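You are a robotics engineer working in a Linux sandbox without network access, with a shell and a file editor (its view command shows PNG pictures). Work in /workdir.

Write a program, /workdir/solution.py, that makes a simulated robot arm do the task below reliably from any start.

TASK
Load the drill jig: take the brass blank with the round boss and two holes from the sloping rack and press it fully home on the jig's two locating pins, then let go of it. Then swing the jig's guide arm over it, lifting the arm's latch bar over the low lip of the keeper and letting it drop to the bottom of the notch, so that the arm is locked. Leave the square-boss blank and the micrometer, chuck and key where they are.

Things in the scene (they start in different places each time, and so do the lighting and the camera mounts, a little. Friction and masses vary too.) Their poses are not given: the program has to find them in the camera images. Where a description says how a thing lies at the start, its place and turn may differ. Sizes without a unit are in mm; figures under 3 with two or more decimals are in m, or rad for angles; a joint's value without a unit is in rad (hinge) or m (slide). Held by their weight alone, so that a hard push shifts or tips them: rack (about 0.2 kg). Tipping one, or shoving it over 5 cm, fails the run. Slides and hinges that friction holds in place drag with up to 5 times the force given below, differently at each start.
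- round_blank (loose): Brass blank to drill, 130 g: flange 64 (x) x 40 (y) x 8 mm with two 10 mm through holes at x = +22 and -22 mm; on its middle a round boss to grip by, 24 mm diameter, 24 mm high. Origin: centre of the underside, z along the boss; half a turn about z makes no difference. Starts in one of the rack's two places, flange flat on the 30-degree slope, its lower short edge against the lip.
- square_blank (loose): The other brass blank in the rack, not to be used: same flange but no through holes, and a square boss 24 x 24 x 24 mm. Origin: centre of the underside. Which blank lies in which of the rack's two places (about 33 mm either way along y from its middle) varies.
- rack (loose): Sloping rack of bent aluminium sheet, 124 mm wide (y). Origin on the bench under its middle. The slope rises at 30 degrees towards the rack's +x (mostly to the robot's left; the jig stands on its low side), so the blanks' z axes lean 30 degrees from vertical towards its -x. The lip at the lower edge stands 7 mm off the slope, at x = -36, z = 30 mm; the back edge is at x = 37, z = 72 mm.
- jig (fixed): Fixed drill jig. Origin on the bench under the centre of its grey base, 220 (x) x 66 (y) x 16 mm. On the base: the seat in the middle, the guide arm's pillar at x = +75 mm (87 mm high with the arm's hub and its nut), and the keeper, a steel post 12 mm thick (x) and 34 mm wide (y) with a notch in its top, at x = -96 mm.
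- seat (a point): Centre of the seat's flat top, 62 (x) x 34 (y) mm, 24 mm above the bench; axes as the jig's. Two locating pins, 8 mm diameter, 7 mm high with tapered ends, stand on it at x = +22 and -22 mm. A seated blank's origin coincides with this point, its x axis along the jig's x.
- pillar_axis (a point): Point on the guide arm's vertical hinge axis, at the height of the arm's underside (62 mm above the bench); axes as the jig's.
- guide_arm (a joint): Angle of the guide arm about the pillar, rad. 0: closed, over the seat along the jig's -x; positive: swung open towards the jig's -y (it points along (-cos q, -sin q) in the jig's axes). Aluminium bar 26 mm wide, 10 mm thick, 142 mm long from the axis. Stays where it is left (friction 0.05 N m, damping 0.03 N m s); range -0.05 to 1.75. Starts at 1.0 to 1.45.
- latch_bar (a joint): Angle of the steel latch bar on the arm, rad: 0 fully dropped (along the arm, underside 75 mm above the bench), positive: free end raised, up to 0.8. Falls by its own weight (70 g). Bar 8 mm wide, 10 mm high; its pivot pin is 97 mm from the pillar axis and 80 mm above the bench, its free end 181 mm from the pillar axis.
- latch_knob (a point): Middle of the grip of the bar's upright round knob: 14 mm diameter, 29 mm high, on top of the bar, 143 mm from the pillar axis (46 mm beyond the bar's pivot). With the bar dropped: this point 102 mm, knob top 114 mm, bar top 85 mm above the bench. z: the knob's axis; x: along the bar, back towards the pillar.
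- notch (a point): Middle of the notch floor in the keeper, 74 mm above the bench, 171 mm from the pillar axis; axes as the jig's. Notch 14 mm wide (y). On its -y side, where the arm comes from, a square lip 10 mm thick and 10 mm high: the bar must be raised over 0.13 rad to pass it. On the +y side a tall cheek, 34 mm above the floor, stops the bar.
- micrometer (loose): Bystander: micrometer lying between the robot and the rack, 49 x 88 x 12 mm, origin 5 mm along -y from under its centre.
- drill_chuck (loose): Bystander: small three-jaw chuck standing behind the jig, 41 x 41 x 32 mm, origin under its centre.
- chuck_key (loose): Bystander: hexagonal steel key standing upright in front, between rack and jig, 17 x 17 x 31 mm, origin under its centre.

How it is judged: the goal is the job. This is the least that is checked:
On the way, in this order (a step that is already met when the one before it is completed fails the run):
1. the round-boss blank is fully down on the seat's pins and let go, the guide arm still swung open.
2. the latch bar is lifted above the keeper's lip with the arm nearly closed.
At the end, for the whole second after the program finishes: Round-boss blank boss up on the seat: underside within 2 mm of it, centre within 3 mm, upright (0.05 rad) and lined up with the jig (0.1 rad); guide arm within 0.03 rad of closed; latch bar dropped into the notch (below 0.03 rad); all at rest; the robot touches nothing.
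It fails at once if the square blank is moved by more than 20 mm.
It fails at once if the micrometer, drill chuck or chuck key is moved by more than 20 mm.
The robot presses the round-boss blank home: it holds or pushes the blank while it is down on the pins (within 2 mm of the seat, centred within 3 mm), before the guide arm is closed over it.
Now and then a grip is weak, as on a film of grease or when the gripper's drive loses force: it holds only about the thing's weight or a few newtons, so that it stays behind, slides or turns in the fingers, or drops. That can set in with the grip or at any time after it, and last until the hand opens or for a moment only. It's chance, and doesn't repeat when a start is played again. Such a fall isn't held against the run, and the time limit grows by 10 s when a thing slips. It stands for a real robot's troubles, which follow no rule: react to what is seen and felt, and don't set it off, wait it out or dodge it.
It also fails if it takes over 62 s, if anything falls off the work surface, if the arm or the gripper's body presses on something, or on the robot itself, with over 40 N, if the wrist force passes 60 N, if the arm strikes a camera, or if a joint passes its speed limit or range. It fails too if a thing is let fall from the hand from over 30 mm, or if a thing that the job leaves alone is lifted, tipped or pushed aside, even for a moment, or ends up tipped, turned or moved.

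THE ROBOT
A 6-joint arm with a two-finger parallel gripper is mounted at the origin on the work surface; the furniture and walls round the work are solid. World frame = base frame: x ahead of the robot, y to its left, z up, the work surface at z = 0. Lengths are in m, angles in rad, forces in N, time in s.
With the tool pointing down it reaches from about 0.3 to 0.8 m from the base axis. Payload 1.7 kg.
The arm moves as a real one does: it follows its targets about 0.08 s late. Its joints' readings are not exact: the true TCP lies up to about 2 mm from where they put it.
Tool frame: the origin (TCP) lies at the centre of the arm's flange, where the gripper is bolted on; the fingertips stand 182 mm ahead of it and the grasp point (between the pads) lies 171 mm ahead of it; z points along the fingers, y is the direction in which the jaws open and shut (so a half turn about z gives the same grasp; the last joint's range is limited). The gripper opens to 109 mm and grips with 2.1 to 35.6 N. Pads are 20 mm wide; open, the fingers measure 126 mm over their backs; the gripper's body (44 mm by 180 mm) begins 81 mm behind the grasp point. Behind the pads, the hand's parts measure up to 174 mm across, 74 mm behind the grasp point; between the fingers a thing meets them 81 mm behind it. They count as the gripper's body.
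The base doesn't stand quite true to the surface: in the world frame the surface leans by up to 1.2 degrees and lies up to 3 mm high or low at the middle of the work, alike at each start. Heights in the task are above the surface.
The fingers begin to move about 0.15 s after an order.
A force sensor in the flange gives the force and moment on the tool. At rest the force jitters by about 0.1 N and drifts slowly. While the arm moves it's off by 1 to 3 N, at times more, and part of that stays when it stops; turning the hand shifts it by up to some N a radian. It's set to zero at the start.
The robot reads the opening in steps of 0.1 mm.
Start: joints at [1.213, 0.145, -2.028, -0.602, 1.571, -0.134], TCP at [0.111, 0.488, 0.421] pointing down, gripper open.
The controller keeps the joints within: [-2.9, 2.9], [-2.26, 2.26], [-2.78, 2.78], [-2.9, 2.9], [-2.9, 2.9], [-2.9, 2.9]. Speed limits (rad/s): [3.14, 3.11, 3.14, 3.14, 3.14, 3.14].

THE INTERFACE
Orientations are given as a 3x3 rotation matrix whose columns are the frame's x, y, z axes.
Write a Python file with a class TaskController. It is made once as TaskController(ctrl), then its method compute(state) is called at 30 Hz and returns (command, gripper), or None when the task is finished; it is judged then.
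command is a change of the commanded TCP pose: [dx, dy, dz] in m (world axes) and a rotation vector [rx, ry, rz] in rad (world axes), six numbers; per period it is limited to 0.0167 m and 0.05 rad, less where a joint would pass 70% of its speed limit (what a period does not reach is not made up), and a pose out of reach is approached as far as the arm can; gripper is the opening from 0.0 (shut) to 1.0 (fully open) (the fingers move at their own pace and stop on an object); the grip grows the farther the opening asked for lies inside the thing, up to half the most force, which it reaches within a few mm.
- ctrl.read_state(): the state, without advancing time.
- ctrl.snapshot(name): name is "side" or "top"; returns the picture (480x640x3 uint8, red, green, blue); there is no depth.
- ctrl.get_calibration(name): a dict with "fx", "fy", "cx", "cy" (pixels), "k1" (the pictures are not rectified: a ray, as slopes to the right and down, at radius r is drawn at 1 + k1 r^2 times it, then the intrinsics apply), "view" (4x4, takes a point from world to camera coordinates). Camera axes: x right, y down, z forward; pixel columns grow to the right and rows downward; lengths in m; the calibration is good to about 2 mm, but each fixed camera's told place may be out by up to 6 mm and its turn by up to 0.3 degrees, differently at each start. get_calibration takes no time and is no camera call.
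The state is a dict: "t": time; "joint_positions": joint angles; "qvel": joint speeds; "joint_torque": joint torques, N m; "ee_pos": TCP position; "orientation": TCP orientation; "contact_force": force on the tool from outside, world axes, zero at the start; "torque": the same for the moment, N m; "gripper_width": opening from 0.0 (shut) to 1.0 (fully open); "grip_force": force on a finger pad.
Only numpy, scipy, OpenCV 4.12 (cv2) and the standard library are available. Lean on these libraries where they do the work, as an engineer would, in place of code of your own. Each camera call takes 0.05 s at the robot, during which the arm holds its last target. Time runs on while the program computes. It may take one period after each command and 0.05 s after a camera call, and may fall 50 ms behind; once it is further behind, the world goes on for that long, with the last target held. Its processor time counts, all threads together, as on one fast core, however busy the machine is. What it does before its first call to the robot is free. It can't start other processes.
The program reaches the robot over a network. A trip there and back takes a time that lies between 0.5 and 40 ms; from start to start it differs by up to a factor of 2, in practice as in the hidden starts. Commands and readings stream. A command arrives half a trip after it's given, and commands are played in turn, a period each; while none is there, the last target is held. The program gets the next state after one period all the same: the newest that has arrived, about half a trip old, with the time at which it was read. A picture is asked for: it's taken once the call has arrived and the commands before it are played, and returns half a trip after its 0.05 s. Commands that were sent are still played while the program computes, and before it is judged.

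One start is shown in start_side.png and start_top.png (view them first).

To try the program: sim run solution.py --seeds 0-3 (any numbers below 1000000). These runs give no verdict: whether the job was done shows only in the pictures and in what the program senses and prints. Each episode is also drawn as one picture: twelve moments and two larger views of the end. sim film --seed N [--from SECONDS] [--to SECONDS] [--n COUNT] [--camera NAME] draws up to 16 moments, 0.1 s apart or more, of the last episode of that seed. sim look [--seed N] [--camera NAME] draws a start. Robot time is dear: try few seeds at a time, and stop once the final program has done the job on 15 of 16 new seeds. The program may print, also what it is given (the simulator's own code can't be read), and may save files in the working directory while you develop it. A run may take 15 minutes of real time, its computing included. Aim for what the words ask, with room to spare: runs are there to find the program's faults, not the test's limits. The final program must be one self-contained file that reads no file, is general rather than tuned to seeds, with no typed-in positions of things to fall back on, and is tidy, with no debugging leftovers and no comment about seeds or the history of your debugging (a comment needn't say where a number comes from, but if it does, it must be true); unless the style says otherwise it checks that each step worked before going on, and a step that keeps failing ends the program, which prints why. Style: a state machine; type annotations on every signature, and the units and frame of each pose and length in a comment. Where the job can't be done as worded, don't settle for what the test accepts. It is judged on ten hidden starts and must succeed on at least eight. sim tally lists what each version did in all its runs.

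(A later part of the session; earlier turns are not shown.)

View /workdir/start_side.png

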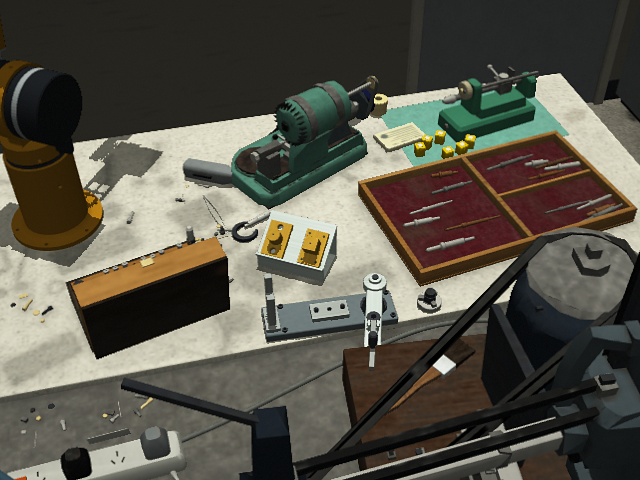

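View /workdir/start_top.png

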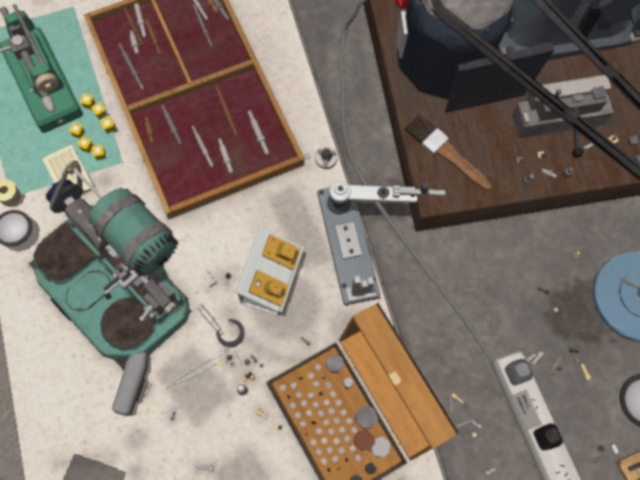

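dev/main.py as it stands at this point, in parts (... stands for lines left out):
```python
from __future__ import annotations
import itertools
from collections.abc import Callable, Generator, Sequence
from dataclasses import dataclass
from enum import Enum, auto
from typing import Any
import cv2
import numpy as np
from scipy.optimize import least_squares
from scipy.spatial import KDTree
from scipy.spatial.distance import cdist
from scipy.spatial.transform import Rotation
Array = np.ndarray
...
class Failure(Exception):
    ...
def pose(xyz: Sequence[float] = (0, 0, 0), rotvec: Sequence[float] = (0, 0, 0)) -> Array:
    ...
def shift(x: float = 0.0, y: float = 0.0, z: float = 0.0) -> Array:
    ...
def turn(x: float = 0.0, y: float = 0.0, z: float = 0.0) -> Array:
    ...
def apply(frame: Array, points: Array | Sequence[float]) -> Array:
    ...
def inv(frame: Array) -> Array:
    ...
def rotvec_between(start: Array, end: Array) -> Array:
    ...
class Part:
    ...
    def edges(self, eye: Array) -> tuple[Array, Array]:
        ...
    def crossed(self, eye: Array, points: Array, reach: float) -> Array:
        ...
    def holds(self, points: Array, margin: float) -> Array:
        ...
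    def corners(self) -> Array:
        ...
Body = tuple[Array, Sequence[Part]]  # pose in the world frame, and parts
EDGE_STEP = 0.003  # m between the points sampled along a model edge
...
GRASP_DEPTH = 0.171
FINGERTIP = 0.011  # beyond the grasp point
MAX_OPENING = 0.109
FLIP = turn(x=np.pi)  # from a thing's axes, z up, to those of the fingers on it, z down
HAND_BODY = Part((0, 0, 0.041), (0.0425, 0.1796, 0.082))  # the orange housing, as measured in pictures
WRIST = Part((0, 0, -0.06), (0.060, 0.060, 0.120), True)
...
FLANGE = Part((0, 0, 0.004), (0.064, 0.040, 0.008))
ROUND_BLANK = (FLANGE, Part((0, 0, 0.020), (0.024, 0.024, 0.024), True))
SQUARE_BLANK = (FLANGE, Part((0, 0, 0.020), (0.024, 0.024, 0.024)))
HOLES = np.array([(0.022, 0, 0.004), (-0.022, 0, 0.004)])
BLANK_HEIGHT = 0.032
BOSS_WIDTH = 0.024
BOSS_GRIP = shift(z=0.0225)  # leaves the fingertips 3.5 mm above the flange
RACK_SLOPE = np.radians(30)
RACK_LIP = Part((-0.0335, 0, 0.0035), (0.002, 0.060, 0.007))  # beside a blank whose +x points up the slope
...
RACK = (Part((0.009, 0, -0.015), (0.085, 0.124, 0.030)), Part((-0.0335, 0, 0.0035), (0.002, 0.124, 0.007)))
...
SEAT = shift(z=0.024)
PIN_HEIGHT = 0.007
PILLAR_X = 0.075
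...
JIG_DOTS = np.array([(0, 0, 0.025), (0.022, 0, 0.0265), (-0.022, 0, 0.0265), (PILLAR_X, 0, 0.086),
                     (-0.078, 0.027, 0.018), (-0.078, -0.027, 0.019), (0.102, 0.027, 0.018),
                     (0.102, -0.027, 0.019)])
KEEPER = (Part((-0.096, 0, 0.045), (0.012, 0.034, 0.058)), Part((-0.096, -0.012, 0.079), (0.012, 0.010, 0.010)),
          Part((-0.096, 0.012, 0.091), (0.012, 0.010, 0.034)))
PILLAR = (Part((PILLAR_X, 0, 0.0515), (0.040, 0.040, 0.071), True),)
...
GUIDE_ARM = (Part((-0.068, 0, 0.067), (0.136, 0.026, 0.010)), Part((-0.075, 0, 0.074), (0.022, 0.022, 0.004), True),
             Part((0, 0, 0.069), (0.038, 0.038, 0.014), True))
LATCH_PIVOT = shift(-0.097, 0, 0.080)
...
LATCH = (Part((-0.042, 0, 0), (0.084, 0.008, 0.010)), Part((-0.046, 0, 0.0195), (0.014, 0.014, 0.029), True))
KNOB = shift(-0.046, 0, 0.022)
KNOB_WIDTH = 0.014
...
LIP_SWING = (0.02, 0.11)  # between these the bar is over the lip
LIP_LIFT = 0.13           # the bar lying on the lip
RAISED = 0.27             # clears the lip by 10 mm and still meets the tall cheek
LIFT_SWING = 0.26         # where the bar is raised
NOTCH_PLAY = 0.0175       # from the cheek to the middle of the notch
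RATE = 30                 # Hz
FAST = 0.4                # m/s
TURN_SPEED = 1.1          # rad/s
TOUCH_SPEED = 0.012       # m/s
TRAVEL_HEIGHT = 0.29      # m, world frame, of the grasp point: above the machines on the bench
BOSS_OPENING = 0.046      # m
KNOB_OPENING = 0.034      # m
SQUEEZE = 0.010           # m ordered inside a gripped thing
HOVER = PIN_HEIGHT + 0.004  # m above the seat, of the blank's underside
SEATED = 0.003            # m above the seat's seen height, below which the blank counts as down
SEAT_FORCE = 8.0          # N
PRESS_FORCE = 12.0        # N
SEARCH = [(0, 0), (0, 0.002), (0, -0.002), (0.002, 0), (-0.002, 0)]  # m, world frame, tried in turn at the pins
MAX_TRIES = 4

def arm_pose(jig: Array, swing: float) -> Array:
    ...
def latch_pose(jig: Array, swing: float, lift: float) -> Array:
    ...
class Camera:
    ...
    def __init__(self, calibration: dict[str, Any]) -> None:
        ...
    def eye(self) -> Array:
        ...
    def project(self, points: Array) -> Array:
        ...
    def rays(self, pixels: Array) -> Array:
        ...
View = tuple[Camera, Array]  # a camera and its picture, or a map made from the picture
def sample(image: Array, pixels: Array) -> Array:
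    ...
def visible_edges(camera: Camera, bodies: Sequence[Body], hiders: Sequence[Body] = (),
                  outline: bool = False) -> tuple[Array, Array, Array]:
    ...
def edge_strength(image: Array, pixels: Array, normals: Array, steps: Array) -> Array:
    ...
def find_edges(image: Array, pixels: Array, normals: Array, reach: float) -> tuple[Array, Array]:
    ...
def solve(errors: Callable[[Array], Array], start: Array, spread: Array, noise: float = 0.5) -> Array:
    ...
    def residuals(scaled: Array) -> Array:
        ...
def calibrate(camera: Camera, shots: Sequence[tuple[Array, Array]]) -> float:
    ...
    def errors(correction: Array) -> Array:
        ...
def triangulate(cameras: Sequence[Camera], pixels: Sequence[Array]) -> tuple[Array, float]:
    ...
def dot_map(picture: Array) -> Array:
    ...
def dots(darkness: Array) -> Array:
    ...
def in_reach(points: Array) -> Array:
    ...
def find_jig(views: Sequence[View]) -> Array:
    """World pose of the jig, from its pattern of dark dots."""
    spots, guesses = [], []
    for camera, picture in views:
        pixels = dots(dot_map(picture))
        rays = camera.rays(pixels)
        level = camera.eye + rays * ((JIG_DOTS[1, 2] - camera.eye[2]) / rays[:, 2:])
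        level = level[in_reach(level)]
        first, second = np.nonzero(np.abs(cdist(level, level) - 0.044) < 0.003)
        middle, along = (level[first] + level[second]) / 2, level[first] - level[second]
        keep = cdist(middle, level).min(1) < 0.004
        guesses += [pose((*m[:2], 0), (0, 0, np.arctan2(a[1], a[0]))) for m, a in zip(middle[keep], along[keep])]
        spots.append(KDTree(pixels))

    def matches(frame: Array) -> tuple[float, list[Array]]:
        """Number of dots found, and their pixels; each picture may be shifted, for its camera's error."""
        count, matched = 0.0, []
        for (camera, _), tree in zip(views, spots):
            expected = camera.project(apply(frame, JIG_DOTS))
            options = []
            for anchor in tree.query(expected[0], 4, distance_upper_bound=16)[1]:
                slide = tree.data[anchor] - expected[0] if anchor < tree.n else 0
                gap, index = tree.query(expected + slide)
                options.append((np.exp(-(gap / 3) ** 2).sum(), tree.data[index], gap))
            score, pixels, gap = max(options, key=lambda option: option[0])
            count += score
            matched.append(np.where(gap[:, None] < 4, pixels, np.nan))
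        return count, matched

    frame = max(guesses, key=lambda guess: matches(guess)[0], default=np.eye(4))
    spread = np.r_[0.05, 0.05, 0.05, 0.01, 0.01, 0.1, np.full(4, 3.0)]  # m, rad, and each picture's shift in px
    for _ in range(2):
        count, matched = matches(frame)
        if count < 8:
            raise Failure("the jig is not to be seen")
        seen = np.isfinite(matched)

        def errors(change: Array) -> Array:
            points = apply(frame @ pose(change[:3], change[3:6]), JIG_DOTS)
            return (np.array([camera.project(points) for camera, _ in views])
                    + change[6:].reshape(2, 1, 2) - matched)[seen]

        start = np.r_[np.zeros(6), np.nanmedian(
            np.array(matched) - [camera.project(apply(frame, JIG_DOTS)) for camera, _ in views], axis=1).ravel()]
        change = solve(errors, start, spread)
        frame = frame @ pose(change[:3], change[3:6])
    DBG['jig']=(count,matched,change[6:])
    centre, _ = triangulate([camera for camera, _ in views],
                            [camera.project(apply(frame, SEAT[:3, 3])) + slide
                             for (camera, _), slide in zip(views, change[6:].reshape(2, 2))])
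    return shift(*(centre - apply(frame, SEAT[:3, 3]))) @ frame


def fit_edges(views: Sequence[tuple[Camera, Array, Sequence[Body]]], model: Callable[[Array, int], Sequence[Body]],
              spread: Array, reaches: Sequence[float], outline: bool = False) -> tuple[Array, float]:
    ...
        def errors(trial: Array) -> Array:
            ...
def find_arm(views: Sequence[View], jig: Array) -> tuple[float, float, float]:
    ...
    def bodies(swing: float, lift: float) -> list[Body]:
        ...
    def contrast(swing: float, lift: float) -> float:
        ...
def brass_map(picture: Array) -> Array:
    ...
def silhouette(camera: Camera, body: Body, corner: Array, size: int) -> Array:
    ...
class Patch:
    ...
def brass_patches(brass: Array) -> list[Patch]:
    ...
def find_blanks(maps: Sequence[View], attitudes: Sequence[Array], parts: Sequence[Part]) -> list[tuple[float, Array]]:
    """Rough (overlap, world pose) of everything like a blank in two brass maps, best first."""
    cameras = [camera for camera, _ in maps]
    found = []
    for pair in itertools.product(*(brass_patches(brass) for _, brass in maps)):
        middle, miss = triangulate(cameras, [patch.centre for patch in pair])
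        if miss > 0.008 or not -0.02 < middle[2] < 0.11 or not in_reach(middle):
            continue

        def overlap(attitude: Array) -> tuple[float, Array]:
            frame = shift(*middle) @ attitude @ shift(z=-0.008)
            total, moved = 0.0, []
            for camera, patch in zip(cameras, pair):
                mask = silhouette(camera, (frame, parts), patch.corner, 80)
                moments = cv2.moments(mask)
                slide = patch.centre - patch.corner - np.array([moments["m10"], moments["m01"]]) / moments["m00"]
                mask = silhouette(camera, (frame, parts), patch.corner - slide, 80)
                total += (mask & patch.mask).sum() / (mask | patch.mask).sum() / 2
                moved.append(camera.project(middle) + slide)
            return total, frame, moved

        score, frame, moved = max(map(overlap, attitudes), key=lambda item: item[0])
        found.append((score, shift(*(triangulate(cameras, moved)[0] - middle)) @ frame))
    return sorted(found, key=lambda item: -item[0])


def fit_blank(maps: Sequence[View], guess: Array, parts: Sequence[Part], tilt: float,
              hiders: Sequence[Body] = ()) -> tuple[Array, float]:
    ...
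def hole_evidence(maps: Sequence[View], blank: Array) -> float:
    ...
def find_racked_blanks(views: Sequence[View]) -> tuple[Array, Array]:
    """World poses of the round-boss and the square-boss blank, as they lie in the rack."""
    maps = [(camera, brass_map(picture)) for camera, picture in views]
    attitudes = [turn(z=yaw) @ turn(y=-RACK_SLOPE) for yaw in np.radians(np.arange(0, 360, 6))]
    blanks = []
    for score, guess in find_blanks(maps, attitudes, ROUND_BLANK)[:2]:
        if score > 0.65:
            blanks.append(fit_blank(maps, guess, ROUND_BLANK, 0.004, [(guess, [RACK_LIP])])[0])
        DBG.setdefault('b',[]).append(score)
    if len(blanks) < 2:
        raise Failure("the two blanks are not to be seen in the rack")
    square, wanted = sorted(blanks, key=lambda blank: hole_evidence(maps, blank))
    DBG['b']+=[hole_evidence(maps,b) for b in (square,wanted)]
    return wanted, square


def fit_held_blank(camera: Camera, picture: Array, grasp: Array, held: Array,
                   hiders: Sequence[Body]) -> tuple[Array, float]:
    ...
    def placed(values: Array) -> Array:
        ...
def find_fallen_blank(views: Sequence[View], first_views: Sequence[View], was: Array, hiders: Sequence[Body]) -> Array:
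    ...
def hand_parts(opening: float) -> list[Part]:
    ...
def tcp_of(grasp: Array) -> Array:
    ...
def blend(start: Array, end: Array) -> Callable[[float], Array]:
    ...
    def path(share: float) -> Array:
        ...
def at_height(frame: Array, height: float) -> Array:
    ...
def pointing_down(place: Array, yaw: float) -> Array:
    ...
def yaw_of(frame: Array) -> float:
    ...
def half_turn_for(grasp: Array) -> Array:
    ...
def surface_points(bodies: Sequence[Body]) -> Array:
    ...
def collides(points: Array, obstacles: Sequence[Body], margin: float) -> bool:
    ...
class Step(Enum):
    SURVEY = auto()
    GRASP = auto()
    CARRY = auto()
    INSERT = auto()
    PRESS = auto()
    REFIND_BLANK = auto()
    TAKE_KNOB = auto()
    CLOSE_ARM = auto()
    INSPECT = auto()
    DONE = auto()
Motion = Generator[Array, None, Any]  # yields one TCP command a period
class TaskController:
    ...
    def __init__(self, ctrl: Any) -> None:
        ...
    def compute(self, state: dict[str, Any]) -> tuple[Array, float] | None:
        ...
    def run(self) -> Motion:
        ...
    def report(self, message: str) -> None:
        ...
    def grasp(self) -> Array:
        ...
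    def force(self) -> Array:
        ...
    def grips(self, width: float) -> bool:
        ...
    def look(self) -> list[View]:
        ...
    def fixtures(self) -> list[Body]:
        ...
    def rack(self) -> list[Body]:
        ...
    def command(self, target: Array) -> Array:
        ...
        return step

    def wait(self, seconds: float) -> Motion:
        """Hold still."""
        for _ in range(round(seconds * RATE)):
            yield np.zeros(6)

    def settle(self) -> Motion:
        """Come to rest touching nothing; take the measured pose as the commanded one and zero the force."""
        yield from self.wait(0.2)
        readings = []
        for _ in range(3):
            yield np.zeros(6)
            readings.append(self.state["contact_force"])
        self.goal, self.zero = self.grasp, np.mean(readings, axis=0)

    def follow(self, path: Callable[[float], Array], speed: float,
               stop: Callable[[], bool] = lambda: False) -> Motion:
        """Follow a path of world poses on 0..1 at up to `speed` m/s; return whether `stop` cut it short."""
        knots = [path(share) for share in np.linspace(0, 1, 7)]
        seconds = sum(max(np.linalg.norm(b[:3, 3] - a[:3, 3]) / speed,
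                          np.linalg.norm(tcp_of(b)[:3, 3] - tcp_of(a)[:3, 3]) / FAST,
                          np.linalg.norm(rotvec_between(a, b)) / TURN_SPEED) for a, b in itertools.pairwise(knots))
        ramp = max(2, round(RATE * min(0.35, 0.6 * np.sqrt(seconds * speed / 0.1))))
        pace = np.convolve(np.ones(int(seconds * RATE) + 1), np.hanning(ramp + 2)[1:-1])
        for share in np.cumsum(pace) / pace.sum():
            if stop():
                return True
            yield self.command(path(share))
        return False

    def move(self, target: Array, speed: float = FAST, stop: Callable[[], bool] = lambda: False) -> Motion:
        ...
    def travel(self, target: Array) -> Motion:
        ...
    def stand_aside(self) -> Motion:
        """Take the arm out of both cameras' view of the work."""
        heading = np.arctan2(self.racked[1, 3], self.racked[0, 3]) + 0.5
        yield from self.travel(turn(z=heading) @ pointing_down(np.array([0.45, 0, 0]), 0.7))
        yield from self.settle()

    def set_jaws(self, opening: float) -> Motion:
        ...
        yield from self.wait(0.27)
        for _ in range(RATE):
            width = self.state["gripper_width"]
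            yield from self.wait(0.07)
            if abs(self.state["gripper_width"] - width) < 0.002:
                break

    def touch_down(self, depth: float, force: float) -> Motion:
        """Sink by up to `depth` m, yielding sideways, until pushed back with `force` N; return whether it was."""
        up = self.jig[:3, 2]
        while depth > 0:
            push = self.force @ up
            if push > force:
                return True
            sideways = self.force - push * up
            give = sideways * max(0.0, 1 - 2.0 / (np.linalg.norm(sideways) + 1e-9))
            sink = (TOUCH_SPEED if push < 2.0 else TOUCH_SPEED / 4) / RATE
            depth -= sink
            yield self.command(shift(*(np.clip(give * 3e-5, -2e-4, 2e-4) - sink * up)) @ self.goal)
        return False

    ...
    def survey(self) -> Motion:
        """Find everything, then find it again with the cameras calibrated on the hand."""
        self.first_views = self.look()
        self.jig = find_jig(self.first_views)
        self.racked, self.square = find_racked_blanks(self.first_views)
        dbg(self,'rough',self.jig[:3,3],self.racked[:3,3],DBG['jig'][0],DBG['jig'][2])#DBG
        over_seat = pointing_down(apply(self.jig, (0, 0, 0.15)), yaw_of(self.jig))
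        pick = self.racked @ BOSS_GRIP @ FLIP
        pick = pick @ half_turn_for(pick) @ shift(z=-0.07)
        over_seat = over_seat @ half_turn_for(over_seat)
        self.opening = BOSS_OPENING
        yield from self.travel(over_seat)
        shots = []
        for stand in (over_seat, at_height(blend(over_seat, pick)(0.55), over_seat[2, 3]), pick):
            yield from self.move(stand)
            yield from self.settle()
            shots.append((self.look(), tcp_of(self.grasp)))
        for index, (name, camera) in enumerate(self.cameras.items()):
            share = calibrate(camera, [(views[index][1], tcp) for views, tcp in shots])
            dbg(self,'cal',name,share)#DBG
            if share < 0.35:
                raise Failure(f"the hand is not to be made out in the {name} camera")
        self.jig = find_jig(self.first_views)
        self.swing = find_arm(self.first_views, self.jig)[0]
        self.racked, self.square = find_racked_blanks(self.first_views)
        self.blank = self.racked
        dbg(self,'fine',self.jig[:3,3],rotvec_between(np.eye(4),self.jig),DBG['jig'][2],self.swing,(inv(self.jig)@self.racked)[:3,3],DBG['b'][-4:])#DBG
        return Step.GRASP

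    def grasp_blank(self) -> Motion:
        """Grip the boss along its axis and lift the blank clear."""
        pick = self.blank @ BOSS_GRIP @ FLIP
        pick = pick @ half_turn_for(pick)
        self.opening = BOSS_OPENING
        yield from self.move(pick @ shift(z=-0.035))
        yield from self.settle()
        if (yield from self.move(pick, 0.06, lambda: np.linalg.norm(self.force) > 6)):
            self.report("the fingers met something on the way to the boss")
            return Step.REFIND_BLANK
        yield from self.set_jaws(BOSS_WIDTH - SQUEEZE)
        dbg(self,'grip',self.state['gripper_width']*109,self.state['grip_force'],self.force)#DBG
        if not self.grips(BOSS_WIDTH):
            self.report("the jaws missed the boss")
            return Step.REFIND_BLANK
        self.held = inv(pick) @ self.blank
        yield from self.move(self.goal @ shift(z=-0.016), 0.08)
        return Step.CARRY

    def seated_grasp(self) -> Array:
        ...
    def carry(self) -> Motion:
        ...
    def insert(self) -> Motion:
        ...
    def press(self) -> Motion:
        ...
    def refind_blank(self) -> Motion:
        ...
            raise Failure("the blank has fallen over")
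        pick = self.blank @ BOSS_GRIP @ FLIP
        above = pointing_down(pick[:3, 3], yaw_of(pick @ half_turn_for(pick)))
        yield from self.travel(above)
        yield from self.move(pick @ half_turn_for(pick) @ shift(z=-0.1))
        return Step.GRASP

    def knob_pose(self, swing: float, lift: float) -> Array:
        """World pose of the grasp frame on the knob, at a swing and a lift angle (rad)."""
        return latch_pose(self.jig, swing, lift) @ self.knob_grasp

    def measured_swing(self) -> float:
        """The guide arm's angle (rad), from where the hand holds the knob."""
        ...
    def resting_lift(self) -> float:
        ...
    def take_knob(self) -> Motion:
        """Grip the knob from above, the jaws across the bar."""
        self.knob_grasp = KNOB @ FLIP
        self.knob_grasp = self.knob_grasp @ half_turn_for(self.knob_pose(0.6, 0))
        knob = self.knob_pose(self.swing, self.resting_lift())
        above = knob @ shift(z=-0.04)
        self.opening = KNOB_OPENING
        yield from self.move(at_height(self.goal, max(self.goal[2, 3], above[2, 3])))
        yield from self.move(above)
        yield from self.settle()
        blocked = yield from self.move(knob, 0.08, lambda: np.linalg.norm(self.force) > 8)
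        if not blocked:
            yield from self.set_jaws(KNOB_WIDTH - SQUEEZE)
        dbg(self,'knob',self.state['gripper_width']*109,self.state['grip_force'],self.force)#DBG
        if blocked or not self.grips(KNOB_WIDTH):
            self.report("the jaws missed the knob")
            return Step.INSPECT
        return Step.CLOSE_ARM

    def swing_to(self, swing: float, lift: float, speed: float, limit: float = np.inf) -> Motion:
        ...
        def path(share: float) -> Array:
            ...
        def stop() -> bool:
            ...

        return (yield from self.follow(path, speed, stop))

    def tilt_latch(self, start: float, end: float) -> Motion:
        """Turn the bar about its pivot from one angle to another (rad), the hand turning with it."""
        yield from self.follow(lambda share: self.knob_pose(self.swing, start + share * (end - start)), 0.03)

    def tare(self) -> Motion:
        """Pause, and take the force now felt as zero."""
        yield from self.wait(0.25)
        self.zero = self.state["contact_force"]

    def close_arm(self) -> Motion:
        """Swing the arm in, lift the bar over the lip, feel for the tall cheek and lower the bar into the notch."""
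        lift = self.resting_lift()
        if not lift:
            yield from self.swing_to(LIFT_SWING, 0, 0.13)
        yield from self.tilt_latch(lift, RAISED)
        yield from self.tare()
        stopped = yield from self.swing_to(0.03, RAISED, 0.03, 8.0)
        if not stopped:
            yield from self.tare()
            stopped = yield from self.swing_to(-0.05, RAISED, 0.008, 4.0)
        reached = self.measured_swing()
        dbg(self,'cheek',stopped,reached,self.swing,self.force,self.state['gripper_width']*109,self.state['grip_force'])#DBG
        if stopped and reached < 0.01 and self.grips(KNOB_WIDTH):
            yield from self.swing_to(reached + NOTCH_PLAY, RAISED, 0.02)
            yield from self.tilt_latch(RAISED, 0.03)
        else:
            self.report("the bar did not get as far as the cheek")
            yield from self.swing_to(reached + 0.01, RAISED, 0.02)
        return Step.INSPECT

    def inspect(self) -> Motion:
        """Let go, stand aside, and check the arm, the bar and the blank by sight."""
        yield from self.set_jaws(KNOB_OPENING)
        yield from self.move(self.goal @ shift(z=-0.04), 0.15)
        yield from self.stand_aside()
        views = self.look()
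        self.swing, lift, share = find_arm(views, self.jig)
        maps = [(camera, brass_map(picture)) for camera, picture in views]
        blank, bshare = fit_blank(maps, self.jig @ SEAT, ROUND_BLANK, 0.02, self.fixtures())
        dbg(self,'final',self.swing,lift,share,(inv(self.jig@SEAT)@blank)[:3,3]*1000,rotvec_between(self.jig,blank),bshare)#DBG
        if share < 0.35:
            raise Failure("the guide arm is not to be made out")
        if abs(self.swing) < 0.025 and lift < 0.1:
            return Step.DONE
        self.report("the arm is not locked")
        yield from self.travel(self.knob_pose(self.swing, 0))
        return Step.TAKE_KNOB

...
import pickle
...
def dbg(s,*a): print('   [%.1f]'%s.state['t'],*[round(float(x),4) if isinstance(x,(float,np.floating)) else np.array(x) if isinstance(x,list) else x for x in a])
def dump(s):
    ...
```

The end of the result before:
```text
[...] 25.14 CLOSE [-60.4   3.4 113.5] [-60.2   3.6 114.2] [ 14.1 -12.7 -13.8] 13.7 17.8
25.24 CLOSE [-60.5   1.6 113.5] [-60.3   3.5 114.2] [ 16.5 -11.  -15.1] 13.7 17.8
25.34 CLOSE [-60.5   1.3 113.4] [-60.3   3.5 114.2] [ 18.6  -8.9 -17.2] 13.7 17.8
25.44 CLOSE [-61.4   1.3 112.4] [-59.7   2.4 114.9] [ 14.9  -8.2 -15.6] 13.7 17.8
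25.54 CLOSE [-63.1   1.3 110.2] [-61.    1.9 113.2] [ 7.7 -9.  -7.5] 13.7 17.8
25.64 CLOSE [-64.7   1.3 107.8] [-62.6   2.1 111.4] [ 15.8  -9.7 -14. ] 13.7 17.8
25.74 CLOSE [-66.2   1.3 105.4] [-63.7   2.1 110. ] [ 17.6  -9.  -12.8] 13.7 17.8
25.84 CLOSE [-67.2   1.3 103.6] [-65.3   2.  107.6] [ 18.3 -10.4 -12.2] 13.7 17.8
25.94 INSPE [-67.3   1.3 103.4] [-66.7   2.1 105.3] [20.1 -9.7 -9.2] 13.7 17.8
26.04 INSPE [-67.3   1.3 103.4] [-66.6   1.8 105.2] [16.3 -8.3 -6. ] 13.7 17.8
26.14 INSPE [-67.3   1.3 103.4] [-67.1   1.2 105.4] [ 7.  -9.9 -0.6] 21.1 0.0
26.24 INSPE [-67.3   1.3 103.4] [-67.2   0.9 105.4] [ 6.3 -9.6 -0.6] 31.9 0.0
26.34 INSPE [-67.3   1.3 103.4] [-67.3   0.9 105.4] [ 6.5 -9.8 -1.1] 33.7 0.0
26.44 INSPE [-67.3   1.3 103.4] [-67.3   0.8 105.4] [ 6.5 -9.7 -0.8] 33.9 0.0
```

```bash
cd /workdir; cat > dev/ed.py <<'E'
def edit(pairs,f='/workdir/dev/main.py'):
    s=open(f).read()
    for a,b in pairs:
        if isinstance(a,tuple):
            i=s.index(a[0]);j=s.index(a[1],i);s=s[:i]+b+s[j:]
        else:
            assert s.count(a)==1,(s.count(a),a);s=s.replace(a,b)
    open(f,'w').write(s)
E
cat > dev/e1.py <<'E'
from ed import edit
edit([
("miss > 0.008","miss > 0.012"),
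(('    def settle(self)','    def follow('),'''    def settle(self) -> Motion:
        """Come to rest and take the force now felt as zero: the sensor's offset shifts as the hand moves."""
        yield from self.wait(0.2)
        readings = []
        for _ in range(3):
            yield np.zeros(6)
            readings.append(self.state["contact_force"])
        self.zero = np.mean(readings, axis=0)
        if np.linalg.norm(tcp_of(self.goal)[:3, 3] - self.state["ee_pos"]) > 0.005 \\
                or np.linalg.norm(rotvec_between(self.goal, self.grasp)) > 0.02:
            self.goal = self.grasp  # the controller cut some commands short

'''),
(('    def touch_down(self','    # Steps'),'''    def touch_down(self, expected: float, force: float) -> Motion:
        """Sink onto something expected `expected` m below until it pushes back with `force` N; return whether it did.

        In free air the hand is steered down its line against the joints' friction; in contact it yields sideways.
        """
        up, line = self.jig[:3, 2], self.goal[:3, 3]
        sunk, touched = 0.0, False
        while sunk < expected + 0.005:
            push = self.force @ up
            if push > force:
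                return True
            touched = touched or np.linalg.norm(self.force) > 3.0
            drift = 3e-5 * self.force if touched else 0.1 * (line - self.grasp[:3, 3])
            drift = np.clip(drift - (drift @ up) * up, -1.5e-4, 1.5e-4)
            pace = 0.25 if push > 3.0 else 0.5 if expected - sunk < 0.002 else 1.0
            sink = pace * TOUCH_SPEED / RATE
            sunk += sink
            yield self.command(shift(*(drift - sink * up)) @ self.goal)
        return False

'''),
(('    def grasp_blank(self','    def knob_pose('),'''    def plan_pick(self) -> Array:
        """World pose of the grasp frame on the boss: along its axis and across the flange, if there is room."""
        hand = surface_points([(tcp_of(np.eye(4)), hand_parts(BOSS_OPENING))])
        obstacles = self.fixtures() + self.rack()
        for pitch, spin in itertools.product((0, 0.3, -0.3), (0, 0.4, -0.4, 0.8, -0.8, 1.2, -1.2, np.pi / 2)):
            pick = self.blank @ BOSS_GRIP @ shift(z=0.008 * abs(pitch)) @ turn(z=spin) @ turn(y=pitch) @ FLIP
            if -pick[2, 2] > np.cos(MAX_LEAN) and not any(
                    collides(apply(pick @ shift(z=-back), hand), obstacles, 0.003) for back in (0, 0.015, 0.03, 0.06)):
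                return pick @ half_turn_for(pick)
        raise Failure("the blank lies where the fingers cannot get at its boss")

    def grasp_blank(self) -> Motion:
        """Grip the boss and lift the blank so far that, had it stayed behind, the jaws would shut."""
        pick = self.plan_pick()
        self.opening = BOSS_OPENING
        yield from self.move(pick @ shift(z=-0.035))
        yield from self.settle()
        if (yield from self.move(pick, 0.05, lambda: np.linalg.norm(self.force) > 6)):
            self.report("the fingers met something on the way to the boss")
            return Step.REFIND_BLANK
        yield from self.set_jaws(BOSS_WIDTH - BOSS_SQUEEZE)
        dbg(self,'grip',self.state['gripper_width']*109,self.state['grip_force'],self.force,(inv(pick)@self.grasp)[:3,3]*1000)#DBG
        if not self.grips(BOSS_WIDTH):
            self.report("the jaws missed the boss")
            return Step.REFIND_BLANK
        self.held = inv(pick) @ self.blank
        yield from self.move(self.goal @ shift(z=-0.024), 0.08)
        yield from self.wait(0.2)
        if not self.grips(BOSS_WIDTH):
            self.report("the blank stayed behind")
            return Step.REFIND_BLANK
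        return Step.CARRY

    def seated_grasp(self) -> Array:
        """World pose of the grasp frame that puts the blank, as it is held, on the seat."""
        seat = self.jig @ SEAT
        options = [seat @ turn(z=angle) @ inv(self.held) for angle in (0, np.pi)]
        return min(options, key=lambda option: np.abs(half_turn_for(option) - np.eye(4)).sum())

    def carry(self) -> Motion:
        """Carry the blank to over the pins, by the lowest way that is clear."""
        end = shift(z=CARRY_HOVER) @ self.seated_grasp()
        load = surface_points([(self.held, ROUND_BLANK), (tcp_of(np.eye(4)), hand_parts(BOSS_WIDTH))])
        obstacles = self.fixtures() + self.rack()
        for rise in np.arange(0, 0.12, 0.01):
            start = shift(z=rise) @ self.goal
            over = at_height(end, max(start[2, 3] - 0.02, end[2, 3]))
            if not any(collides(apply(blend(start, over)(share), load), obstacles, 0.006)
                       for share in np.linspace(0.1, 1, 12)):
                break
        dbg(self,'rise',rise)#DBG
        for target in (start, over, end):
            if (yield from self.move(target, 0.15, lambda: not self.grips(BOSS_WIDTH))):
                self.report("the blank slipped out of the fingers")
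                return Step.REFIND_BLANK
        return Step.INSERT

    def line_up(self, offset: tuple[float, float]) -> Motion:
        """Hold the blank just over the pins, `offset` m (world frame) aside, by sight; return whether it is there."""
        for attempt in range(4):
            yield from self.settle()
            hiders = self.fixtures() + [(tcp_of(self.grasp), hand_parts(BOSS_WIDTH))]
            picture = self.ctrl.snapshot("side")
            PICS.append((self.cur,self.grasp,[picture]))#DBG
            held, share = fit_held_blank(self.cameras["side"], picture, self.grasp, self.held, hiders)
            dbg(self,'held',share,(inv(self.held)@held)[:3,3]*1000,rotvec_between(np.eye(4),inv(self.held)@held),self.state['grip_force'])#DBG
            if share < 0.55 or not self.grips(BOSS_WIDTH):
                return False
            moved = np.abs(apply(held, HOLES) - apply(self.held, HOLES)).max()
            self.held = held
            yield from self.move(shift(*offset, HOVER) @ self.seated_grasp(), 0.05)
            if attempt > 0 and moved < 0.0015:
                break
        yield from self.settle()
        return self.grips(BOSS_WIDTH)

    def insert(self) -> Motion:
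        """Lower the blank onto the pins, feeling round for them if need be."""
        for offset in SEARCH:
            if not (yield from self.line_up(offset)):
                self.report("the blank is not in the fingers as it should be")
                return Step.REFIND_BLANK
            yield from self.touch_down(HOVER, SEAT_FORCE)
            place = apply(inv(self.jig @ SEAT), (self.grasp @ self.held)[:3, 3])
            dbg(self,'place',place*1000,self.force)#DBG
            if place[2] < SEATED:
                yield from self.set_jaws(BOSS_OPENING - 0.008)
                yield from self.move(shift(z=0.034) @ self.goal, 0.15)
                return Step.PRESS
            self.report("the blank stands on the pins")
            yield from self.move(shift(z=HOVER - place[2]) @ self.goal, 0.05)
        self.report("the holes do not find the pins")
        return Step.REFIND_BLANK

    def on_seat(self, blank: Array) -> bool:
        """Whether a blank seen at a world pose is down on the pins, as far as the cameras can tell."""
        local = inv(self.jig @ SEAT) @ blank
        return bool(np.abs(local[:3, 3]).max() < SEATED and abs(local[1, 0]) < 0.1 and local[2, 2] > np.cos(0.06))

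    def seen_on_seat(self, views: Sequence[View], hiders: Sequence[Body]) -> bool:
        """Whether pictures show the blank down on the pins."""
        maps = [(camera, brass_map(picture)) for camera, picture in views]
        blank, share = fit_blank(maps, self.jig @ SEAT, ROUND_BLANK, 0.01, hiders)
        dbg(self,'seen',(inv(self.jig@SEAT)@blank)[:3,3]*1000,rotvec_between(self.jig,blank),share)#DBG
        return share > 0.5 and self.on_seat(blank)

    def press(self) -> Motion:
        """Push on the boss with the shut fingers; their height, and a picture, show whether the blank is home."""
        top = self.jig @ SEAT @ shift(z=BLANK_HEIGHT + FINGERTIP) @ FLIP
        top = top @ half_turn_for(top)
        self.opening = 0.0
        yield from self.move(shift(z=HOVER) @ top, 0.2)
        yield from self.set_jaws(0.0)
        yield from self.settle()
        touched = yield from self.touch_down(HOVER, PRESS_FORCE)
        height = self.grasp[2, 3] - top[2, 3]
        dbg(self,'press',touched,height*1000,self.force)#DBG
        yield from self.move(shift(z=0.05) @ top, 0.2)
        yield from self.wait(0.1)
        hiders = self.fixtures() + [(tcp_of(self.grasp), hand_parts(0.0))]
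        if not touched or height > SEATED or not self.seen_on_seat(self.look()[:1], hiders):
            self.report("the blank is not down on the seat")
            return Step.REFIND_BLANK
        return Step.TAKE_KNOB

    def refind_blank(self) -> Motion:
        """Put down whatever is still held, stand aside and see where the blank lies."""
        yield from self.settle()
        if self.grips(BOSS_WIDTH):
            yield from self.touch_down(0.04, 3.0)
            yield from self.set_jaws(BOSS_OPENING)
        yield from self.move(self.goal @ shift(z=-0.04), 0.15)
        self.opening = BOSS_OPENING
        yield from self.stand_aside()
        self.blank = find_fallen_blank(self.look(), self.first_views, self.racked, self.fixtures())
        dbg(self,'fallen',(inv(self.jig)@self.blank)[:3,3],(inv(self.jig)@self.blank)[:3,2]);DBG.pop('fallen')#DBG
        pick = self.plan_pick()
        yield from self.travel(pointing_down(pick[:3, 3], yaw_of(pick)))
        if self.on_seat(self.blank):
            return Step.PRESS
        yield from self.move(pick @ shift(z=-0.08))
        return Step.GRASP

'''),
("KNOB_WIDTH - SQUEEZE","KNOB_WIDTH - KNOB_SQUEEZE"),
("SQUEEZE = 0.010           # m ordered inside a gripped thing\n","""BOSS_SQUEEZE = 0.010      # m ordered inside the boss: a full grip
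KNOB_SQUEEZE = 0.002      # m ordered inside the knob: light, so that it can give a little in the pads
MAX_LEAN = 0.75           # rad, of the hand from the vertical
CARRY_HOVER = 0.022       # m above the seat, of the blank's underside on arrival: room for it to have slid
"""),
(('    def tare(self','    def close_arm('),''),
('''        yield from self.tare()
        stopped = yield from self.swing_to(0.03''','''        yield from self.settle()
        stopped = yield from self.swing_to(0.015'''),
('''            yield from self.tare()
            stopped = yield from self.swing_to(-0.05, RAISED, 0.008, 4.0)''','''            yield from self.settle()
            stopped = yield from self.swing_to(-0.09, RAISED, 0.008, 4.0)'''),
("self.tilt_latch(RAISED, 0.03)","self.tilt_latch(RAISED, 0.02)"),
(('        maps = [(camera, brass_map(picture)) for camera, picture in views]\n        blank, bshare','        if share < 0.35:\n            raise Failure("the guide'),'''        dbg(self,'final',self.swing,lift,share)#DBG
        if not self.seen_on_seat(views, self.fixtures()):
            raise Failure("the blank is no longer on the seat")
'''),
("    return shift(*(centre - apply","    DBG['jig']=(count,matched,_)#DBG\n    return shift(*(centre - apply"),
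("        knots = [path","        knots = [path"),
])
E
cd dev; python3 e1.py; cd ..; sim run dev/main.py --seeds 1-6
```

```text
seed 1: ran (33.4 s, 1.14 s of it while the program computed)
  peaks (forces smoothed over 0.04 s; joint_speed as a share of its limit): {'wrist_N': 19.11, 'joint_speed': 0.48}
  printed:
       [0.0] SURVEY
       [0.0] rough [ 0.506  -0.1942 -0.0124] [ 0.4792 -0.0313  0.0313] 15.226 0.0014
       [6.6] cal side 0.6944
       [6.6] cal top 0.6041
       [6.6] fine [ 0.5045 -0.2006  0.0016] [-0.012   0.0029  0.3438] 0.0001 1.1847 [0.0273 0.1577 0.0465] [0.9043 0.8955 0.     0.9804]
       [6.6] GRASP
       [9.4] grip 23.1347 17.7723 [-0.9905  0.2186  0.2344] [ 0.7076 -0.3826 -0.0406]
       [10.2] CARRY
       [10.2] rise 0.01
       [11.9] INSERT
       [12.2] held 0.9516 [-1.0114 -0.      0.3198] [ 0.0001 -0.0086 -0.0192] 17.7549
       [12.9] held 0.9355 [0.0019 0.     0.034 ] [ 0.0004 -0.0146 -0.0105] 17.755
       [14.4] place [-1.1159 -0.1847  1.0245] [-1.2314  0.4761  8.8347]
       [15.4] PRESS
       [18.2] press True 0.5039 [-2.3653  2.4055 12.2498]
       [18.8] seen [ 0.1566 -0.0751  0.3066] [0.0053 0.0014 0.023 ] 1.0
       [18.8] TAKE_KNOB
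       [22.2] knob 13.6806 17.8 [ 1.5099  0.4195 -0.3162]
       [22.2] CLOSE_ARM
       [27.2] cheek True -0.0164 -0.0356 [ 2.3986 -4.0202 -2.8937] 13.6806 17.8014
       [28.2] INSPECT
       [31.6] final -0.001 0.0123 0.7331
       [31.6] seen [-0.0557 -1.0768  1.3478] [0.0002 0.0005 0.022 ] 0.9798
     31.6 s: the blank is seated and the guide arm is locked
    r127149
seed 2: ran (33.98 s, 1.17 s of it while the program computed)
  peaks (forces smoothed over 0.04 s; joint_speed as a share of its limit): {'wrist_N': 17.77, 'joint_speed': 0.49}
  printed:
       [0.0] SURVEY
       [0.0] rough [ 0.5149 -0.1782  0.0068] [ 0.515  -0.0611  0.0524] 15.1586 0.0002
       [6.4] cal side 0.5357
       [6.4] cal top 0.6738
       [6.4] fine [ 0.5112 -0.1788  0.0027] [-0.008   0.0007  0.1829] 0.0006 1.3022 [0.0215 0.115  0.0457] [0.9007 0.8885 0.     0.9316]
       [6.4] GRASP
       [9.3] grip 23.1347 17.7995 [0.8258 0.0206 0.843 ] [ 0.6273 -0.2678 -0.1237]
       [10.1] CARRY
       [10.1] rise 0.0
       [11.4] INSERT
       [11.7] held 0.9831 [-0.1735 -0.      0.1273] [0.     0.0021 0.0024] 17.7987
       [12.4] held 1.0 [-0.0879  0.0002  0.2283] [ 0.     -0.0047 -0.0098] 17.7988
       [14.7] place [1.577  0.2616 0.4848] [-1.9091  1.0295  8.9912]
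       [15.7] PRESS
       [18.2] press True -0.9608 [-7.039   3.4932 12.0284]
       [18.9] seen [ 1.7358  1.4423 -0.5778] [ 0.0038 -0.0003 -0.0056] 1.0
       [18.9] TAKE_KNOB
       [22.4] knob 13.6806 17.7998 [ 1.8925 -1.8701 -0.2292]
       [22.4] CLOSE_ARM
       [27.8] cheek True -0.033 -0.0511 [ 3.8964 -3.6775 -2.4851] 13.6806 17.7942
       [28.8] INSPECT
       [32.1] final -0.0224 0.0161 0.6853
       [32.1] seen [ 1.2827 -0.1762  1.0317] [-0.0001 -0.0012 -0.0085] 0.9903
     32.1 s: the blank is seated and the guide arm is locked
    r135628
seed 3: ran (54.12 s, 2.53 s of it while the program computed)
  peaks (forces smoothed over 0.04 s; joint_speed as a share of its limit): {'wrist_N': 16.16, 'joint_speed': 0.45}
  printed:
       [0.0] SURVEY
       [0.0] rough [ 0.4874 -0.1929 -0.0006] [ 0.5433 -0.0703  0.0427] 15.5871 0.0014
       [6.4] cal side 0.6548
       [6.4] cal top 0.5551
       [6.4] fine [ 0.4845 -0.1895  0.0019] [-0.0091  0.0032  0.2802] 0.0009 1.2899 [0.0872 0.1017 0.0451] [0.8828 0.8603 0.0347 0.9623]
       [6.4] GRASP
       [9.4] grip 23.1347 17.7082 [-1.3308  0.3375 -0.3062] [ 0.5971 -0.4598  0.0087]
       [10.1] CARRY
       [10.1] rise 0.05
       [12.6] INSERT
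       [12.9] held 0.9672 [ 1.1538 -0.     -0.2324] [ 0.0002 -0.0233 -0.0156] 17.6959
       [13.7] held 0.9508 [0.0812 0.0013 0.0651] [ 0.0002 -0.0114 -0.0057] 17.6958
       [15.9] place [ 0.3246  1.4531 -0.2934] [ 0.0862 -1.6038  8.2969]
       [16.9] PRESS
       [19.5] press True 0.0538 [-3.2108  1.3543 12.3044]
       [20.2] seen [ 1.828   3.329  -2.9544] [ 0.0004 -0.0002  0.0117] 1.0
     20.2 s: the blank is not down on the seat
       [20.2] REFIND_BLANK
       [23.3] fallen [ 0.0007 -0.0003  0.0251] [ 0.006  -0.0022  1.    ]
       [25.2] PRESS
       [29.4] press True 0.0659 [-2.7407  2.1045 12.0442]
       [30.1] seen [ 1.7625  3.2125 -2.9441] [ 0.0001  0.0007 -0.0093] 1.0
     30.1 s: the blank is not down on the seat
       [30.1] REFIND_BLANK
       [33.2] fallen [ 0.0005 -0.0004  0.0251] [ 0.0096 -0.0017  1.    ]
       [35.1] PRESS
       [38.3] press True 0.0686 [-6.871   4.4113 13.0887]
       [39.0] seen [ 2.022   2.9797 -3.1471] [-0.0013  0.0036 -0.0043] 1.0
     39.0 s: the blank is not down on the seat
       [39.0] REFIND_BLANK
       [42.1] fallen [ 0.0008 -0.0009  0.0252] [ 0.0156 -0.0004  0.9999]
       [44.0] PRESS
       [47.1] press True 0.0731 [-7.8168  5.3564 13.1507]
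       [47.8] seen [ 2.1126  3.2152 -3.3957] [-0.0011  0.0033 -0.0048] 1.0
     47.8 s: the blank is not down on the seat
       [47.8] REFIND_BLANK
       [51.0] fallen [ 0.0008 -0.0008  0.0251] [ 0.015  -0.0003  0.9999]
     52.8 s: giving up at PRESS: it still had not worked after 4 tries
    r152482
seed 4: ran (56.03 s, 2.43 s of it while the program computed)
  peaks (forces smoothed over 0.04 s; joint_speed as a share of its limit): {'wrist_N': 11.04, 'joint_speed': 0.41}
  printed:
       [0.0] SURVEY
       [0.0] rough [ 0.5149 -0.2183 -0.0027] [ 0.428  -0.0502  0.0433] 14.8145 0.0016
       [6.5] cal side 0.5
       [6.5] cal top 0.5861
       [6.5] fine [ 0.5181 -0.2187  0.0044] [-0.0086  0.0041  0.1764] 0.0 1.4171 [-0.0571  0.1804  0.046 ] [0.8848 0.8655 0.0022 0.95  ]
       [6.5] GRASP
       [9.4] grip 23.0235 17.7553 [-1.3901 -0.9665  1.981 ] [ 0.6344 -0.308  -0.0923]
       [10.1] CARRY
       [10.1] rise 0.03
       [12.7] INSERT
       [13.0] held 1.0 [-2.1444 -0.     -1.7351] [0.     0.0012 0.0037] 17.7258
       [13.7] held 1.0 [-0.0741  0.0003  0.0614] [ 0.      0.0014 -0.0036] 17.7258
       [15.4] place [-0.6711  0.2084  0.0026] [-0.2074  2.016   8.1356]
       [16.4] PRESS
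       [19.5] press False -2.0072 [-2.2831  3.2866 10.4296]
     20.2 s: the blank is not down on the seat
       [20.2] REFIND_BLANK
       [23.3] fallen [-0.0001 -0.0008  0.0245] [-0.0007 -0.0093  1.    ]
       [25.3] PRESS
       [29.3] press False -1.9687 [-1.8825  0.1698  5.1276]
     30.0 s: the blank is not down on the seat
       [30.0] REFIND_BLANK
       [33.2] fallen [ 0.0004 -0.0008  0.0245] [ 0.0057 -0.0081  1.    ]
       [35.1] PRESS
       [39.1] press False -1.9875 [-4.0484  2.7949 10.1525]
     39.8 s: the blank is not down on the seat
       [39.8] REFIND_BLANK
       [43.0] fallen [ 0.0006 -0.0008  0.0245] [ 0.0057 -0.0032  1.    ]
       [44.9] PRESS
       [49.0] press False -1.9832 [-3.914   2.2572  8.7234]
     49.7 s: the blank is not down on the seat
       [49.7] REFIND_BLANK
       [52.8] fallen [ 0.0008 -0.0007  0.0245] [ 0.0038 -0.0038  1.    ]
     54.7 s: giving up at PRESS: it still had not worked after 4 tries
    r128734
seed 5: ran (33.93 s, 1.12 s of it while the program computed)
  peaks (forces smoothed over 0.04 s; joint_speed as a share of its limit): {'wrist_N': 18.96, 'joint_speed': 0.5}
  printed:
       [0.0] SURVEY
       [0.0] rough [ 0.4982 -0.181   0.0049] [ 0.5201 -0.0674  0.0509] 15.4347 0.0005
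       [6.5] cal side 0.5
       [6.5] cal top 0.5593
       [6.5] fine [ 0.5012 -0.1801  0.0027] [-0.0123  0.0022  0.2196] 0.0005 1.2176 [0.0463 0.1062 0.0468] [0.886  0.8803 0.     0.9805]
       [6.5] GRASP
       [9.4] grip 23.1347 17.8005 [-0.2378 -0.1009  1.9135] [ 0.5037 -1.0683  0.3079]
       [10.2] CARRY
       [10.2] rise 0.0
       [11.6] INSERT
       [11.9] held 0.9839 [-0.4316 -0.     -0.0416] [-0.      0.0036 -0.0053] 17.7964
       [12.7] held 1.0 [0.0298 0.0002 0.0395] [-0.      0.005   0.0046] 17.7964
       [14.5] place [ 0.4832 -0.4057  0.3636] [-3.0839  4.29    8.1449]
       [15.5] PRESS
       [18.5] press True -0.947 [-2.1633  3.4701 11.9613]
       [19.2] seen [ 0.4132 -0.41    0.6213] [ 0.0055 -0.0004  0.0015] 1.0
       [19.2] TAKE_KNOB
       [22.6] knob 13.6806 17.8 [-0.9986  0.4635 -0.2232]
       [22.6] CLOSE_ARM
       [27.9] cheek True -0.0264 -0.0453 [ 1.5247 -4.9901 -3.4558] 13.6806 17.7992
       [28.8] INSPECT
       [32.1] final -0.0103 0.0043 0.6982
       [32.1] seen [ 0.3863 -0.8828  0.9382] [ 0.0003 -0.0005 -0.0044] 0.9904
     32.1 s: the blank is seated and the guide arm is locked
    r137420
seed 6: ran (34.64 s, 1.02 s of it while the program computed)
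  peaks (forces smoothed over 0.04 s; joint_speed as a share of its limit): {'wrist_N': 12.07, 'joint_speed': 0.49}
  printed:
       [0.0] SURVEY
       [0.0] rough [ 0.4978 -0.2071  0.0052] [ 0.5802 -0.0647  0.0419] 15.7038 0.0028
       [6.7] cal side 0.6786
       [6.7] cal top 0.5708
       [6.7] fine [ 0.4949 -0.2075  0.0026] [-0.0136  0.0027  0.2348] 0.0008 1.0943 [0.1135 0.1198 0.0463] [0.8555 0.8436 0.0074 0.9382]
       [6.7] GRASP
       [9.5] grip 23.1347 17.7996 [ 0.5321 -0.2803 -0.1961] [ 0.6905 -0.2231 -0.0573]
       [10.3] CARRY
       [10.3] rise 0.05
       [13.0] INSERT
       [13.3] held 0.9508 [ 0.9817 -0.     -0.3942] [ 0.     -0.0016 -0.002 ] 17.7992
       [14.1] held 0.9667 [-0.0448 -0.0001  0.015 ] [-0.      0.0008 -0.0066] 17.799
       [15.7] place [ 0.0588  0.7981 -0.1407] [0.2282 5.2282 8.2209]
       [16.7] PRESS
       [19.7] press True -0.3899 [-2.2022  2.6995 12.1525]
       [20.4] seen [ 1.4943  1.7711 -1.8489] [ 0.0035  0.0007 -0.0003] 1.0
       [20.4] TAKE_KNOB
       [23.7] knob 13.6806 17.7999 [-0.3484 -1.4575  0.1064]
       [23.7] CLOSE_ARM
       [28.6] cheek True -0.03 -0.0375 [-2.1434 -5.6498  0.3873] 13.6806 17.7992
       [29.5] INSPECT
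       [32.9] final -0.0133 0.0144 0.7163
       [32.9] seen [ 0.8982 -1.0917  1.2223] [-0.0047 -0.0008 -0.0017] 0.9505
     32.9 s: the blank is seated and the guide arm is locked
    r180072
seed 1 drawn, picture: /workdir/pics/film_16_1.png
seed 2 drawn, picture: /workdir/pics/film_16_2.png
seed 3 drawn, picture: /workdir/pics/film_16_3.png
seed 4 drawn, picture: /workdir/pics/film_16_4.png
seed 5 drawn, picture: /workdir/pics/film_16_5.png
seed 6 drawn, picture: /workdir/pics/film_16_6.png
6 run
```

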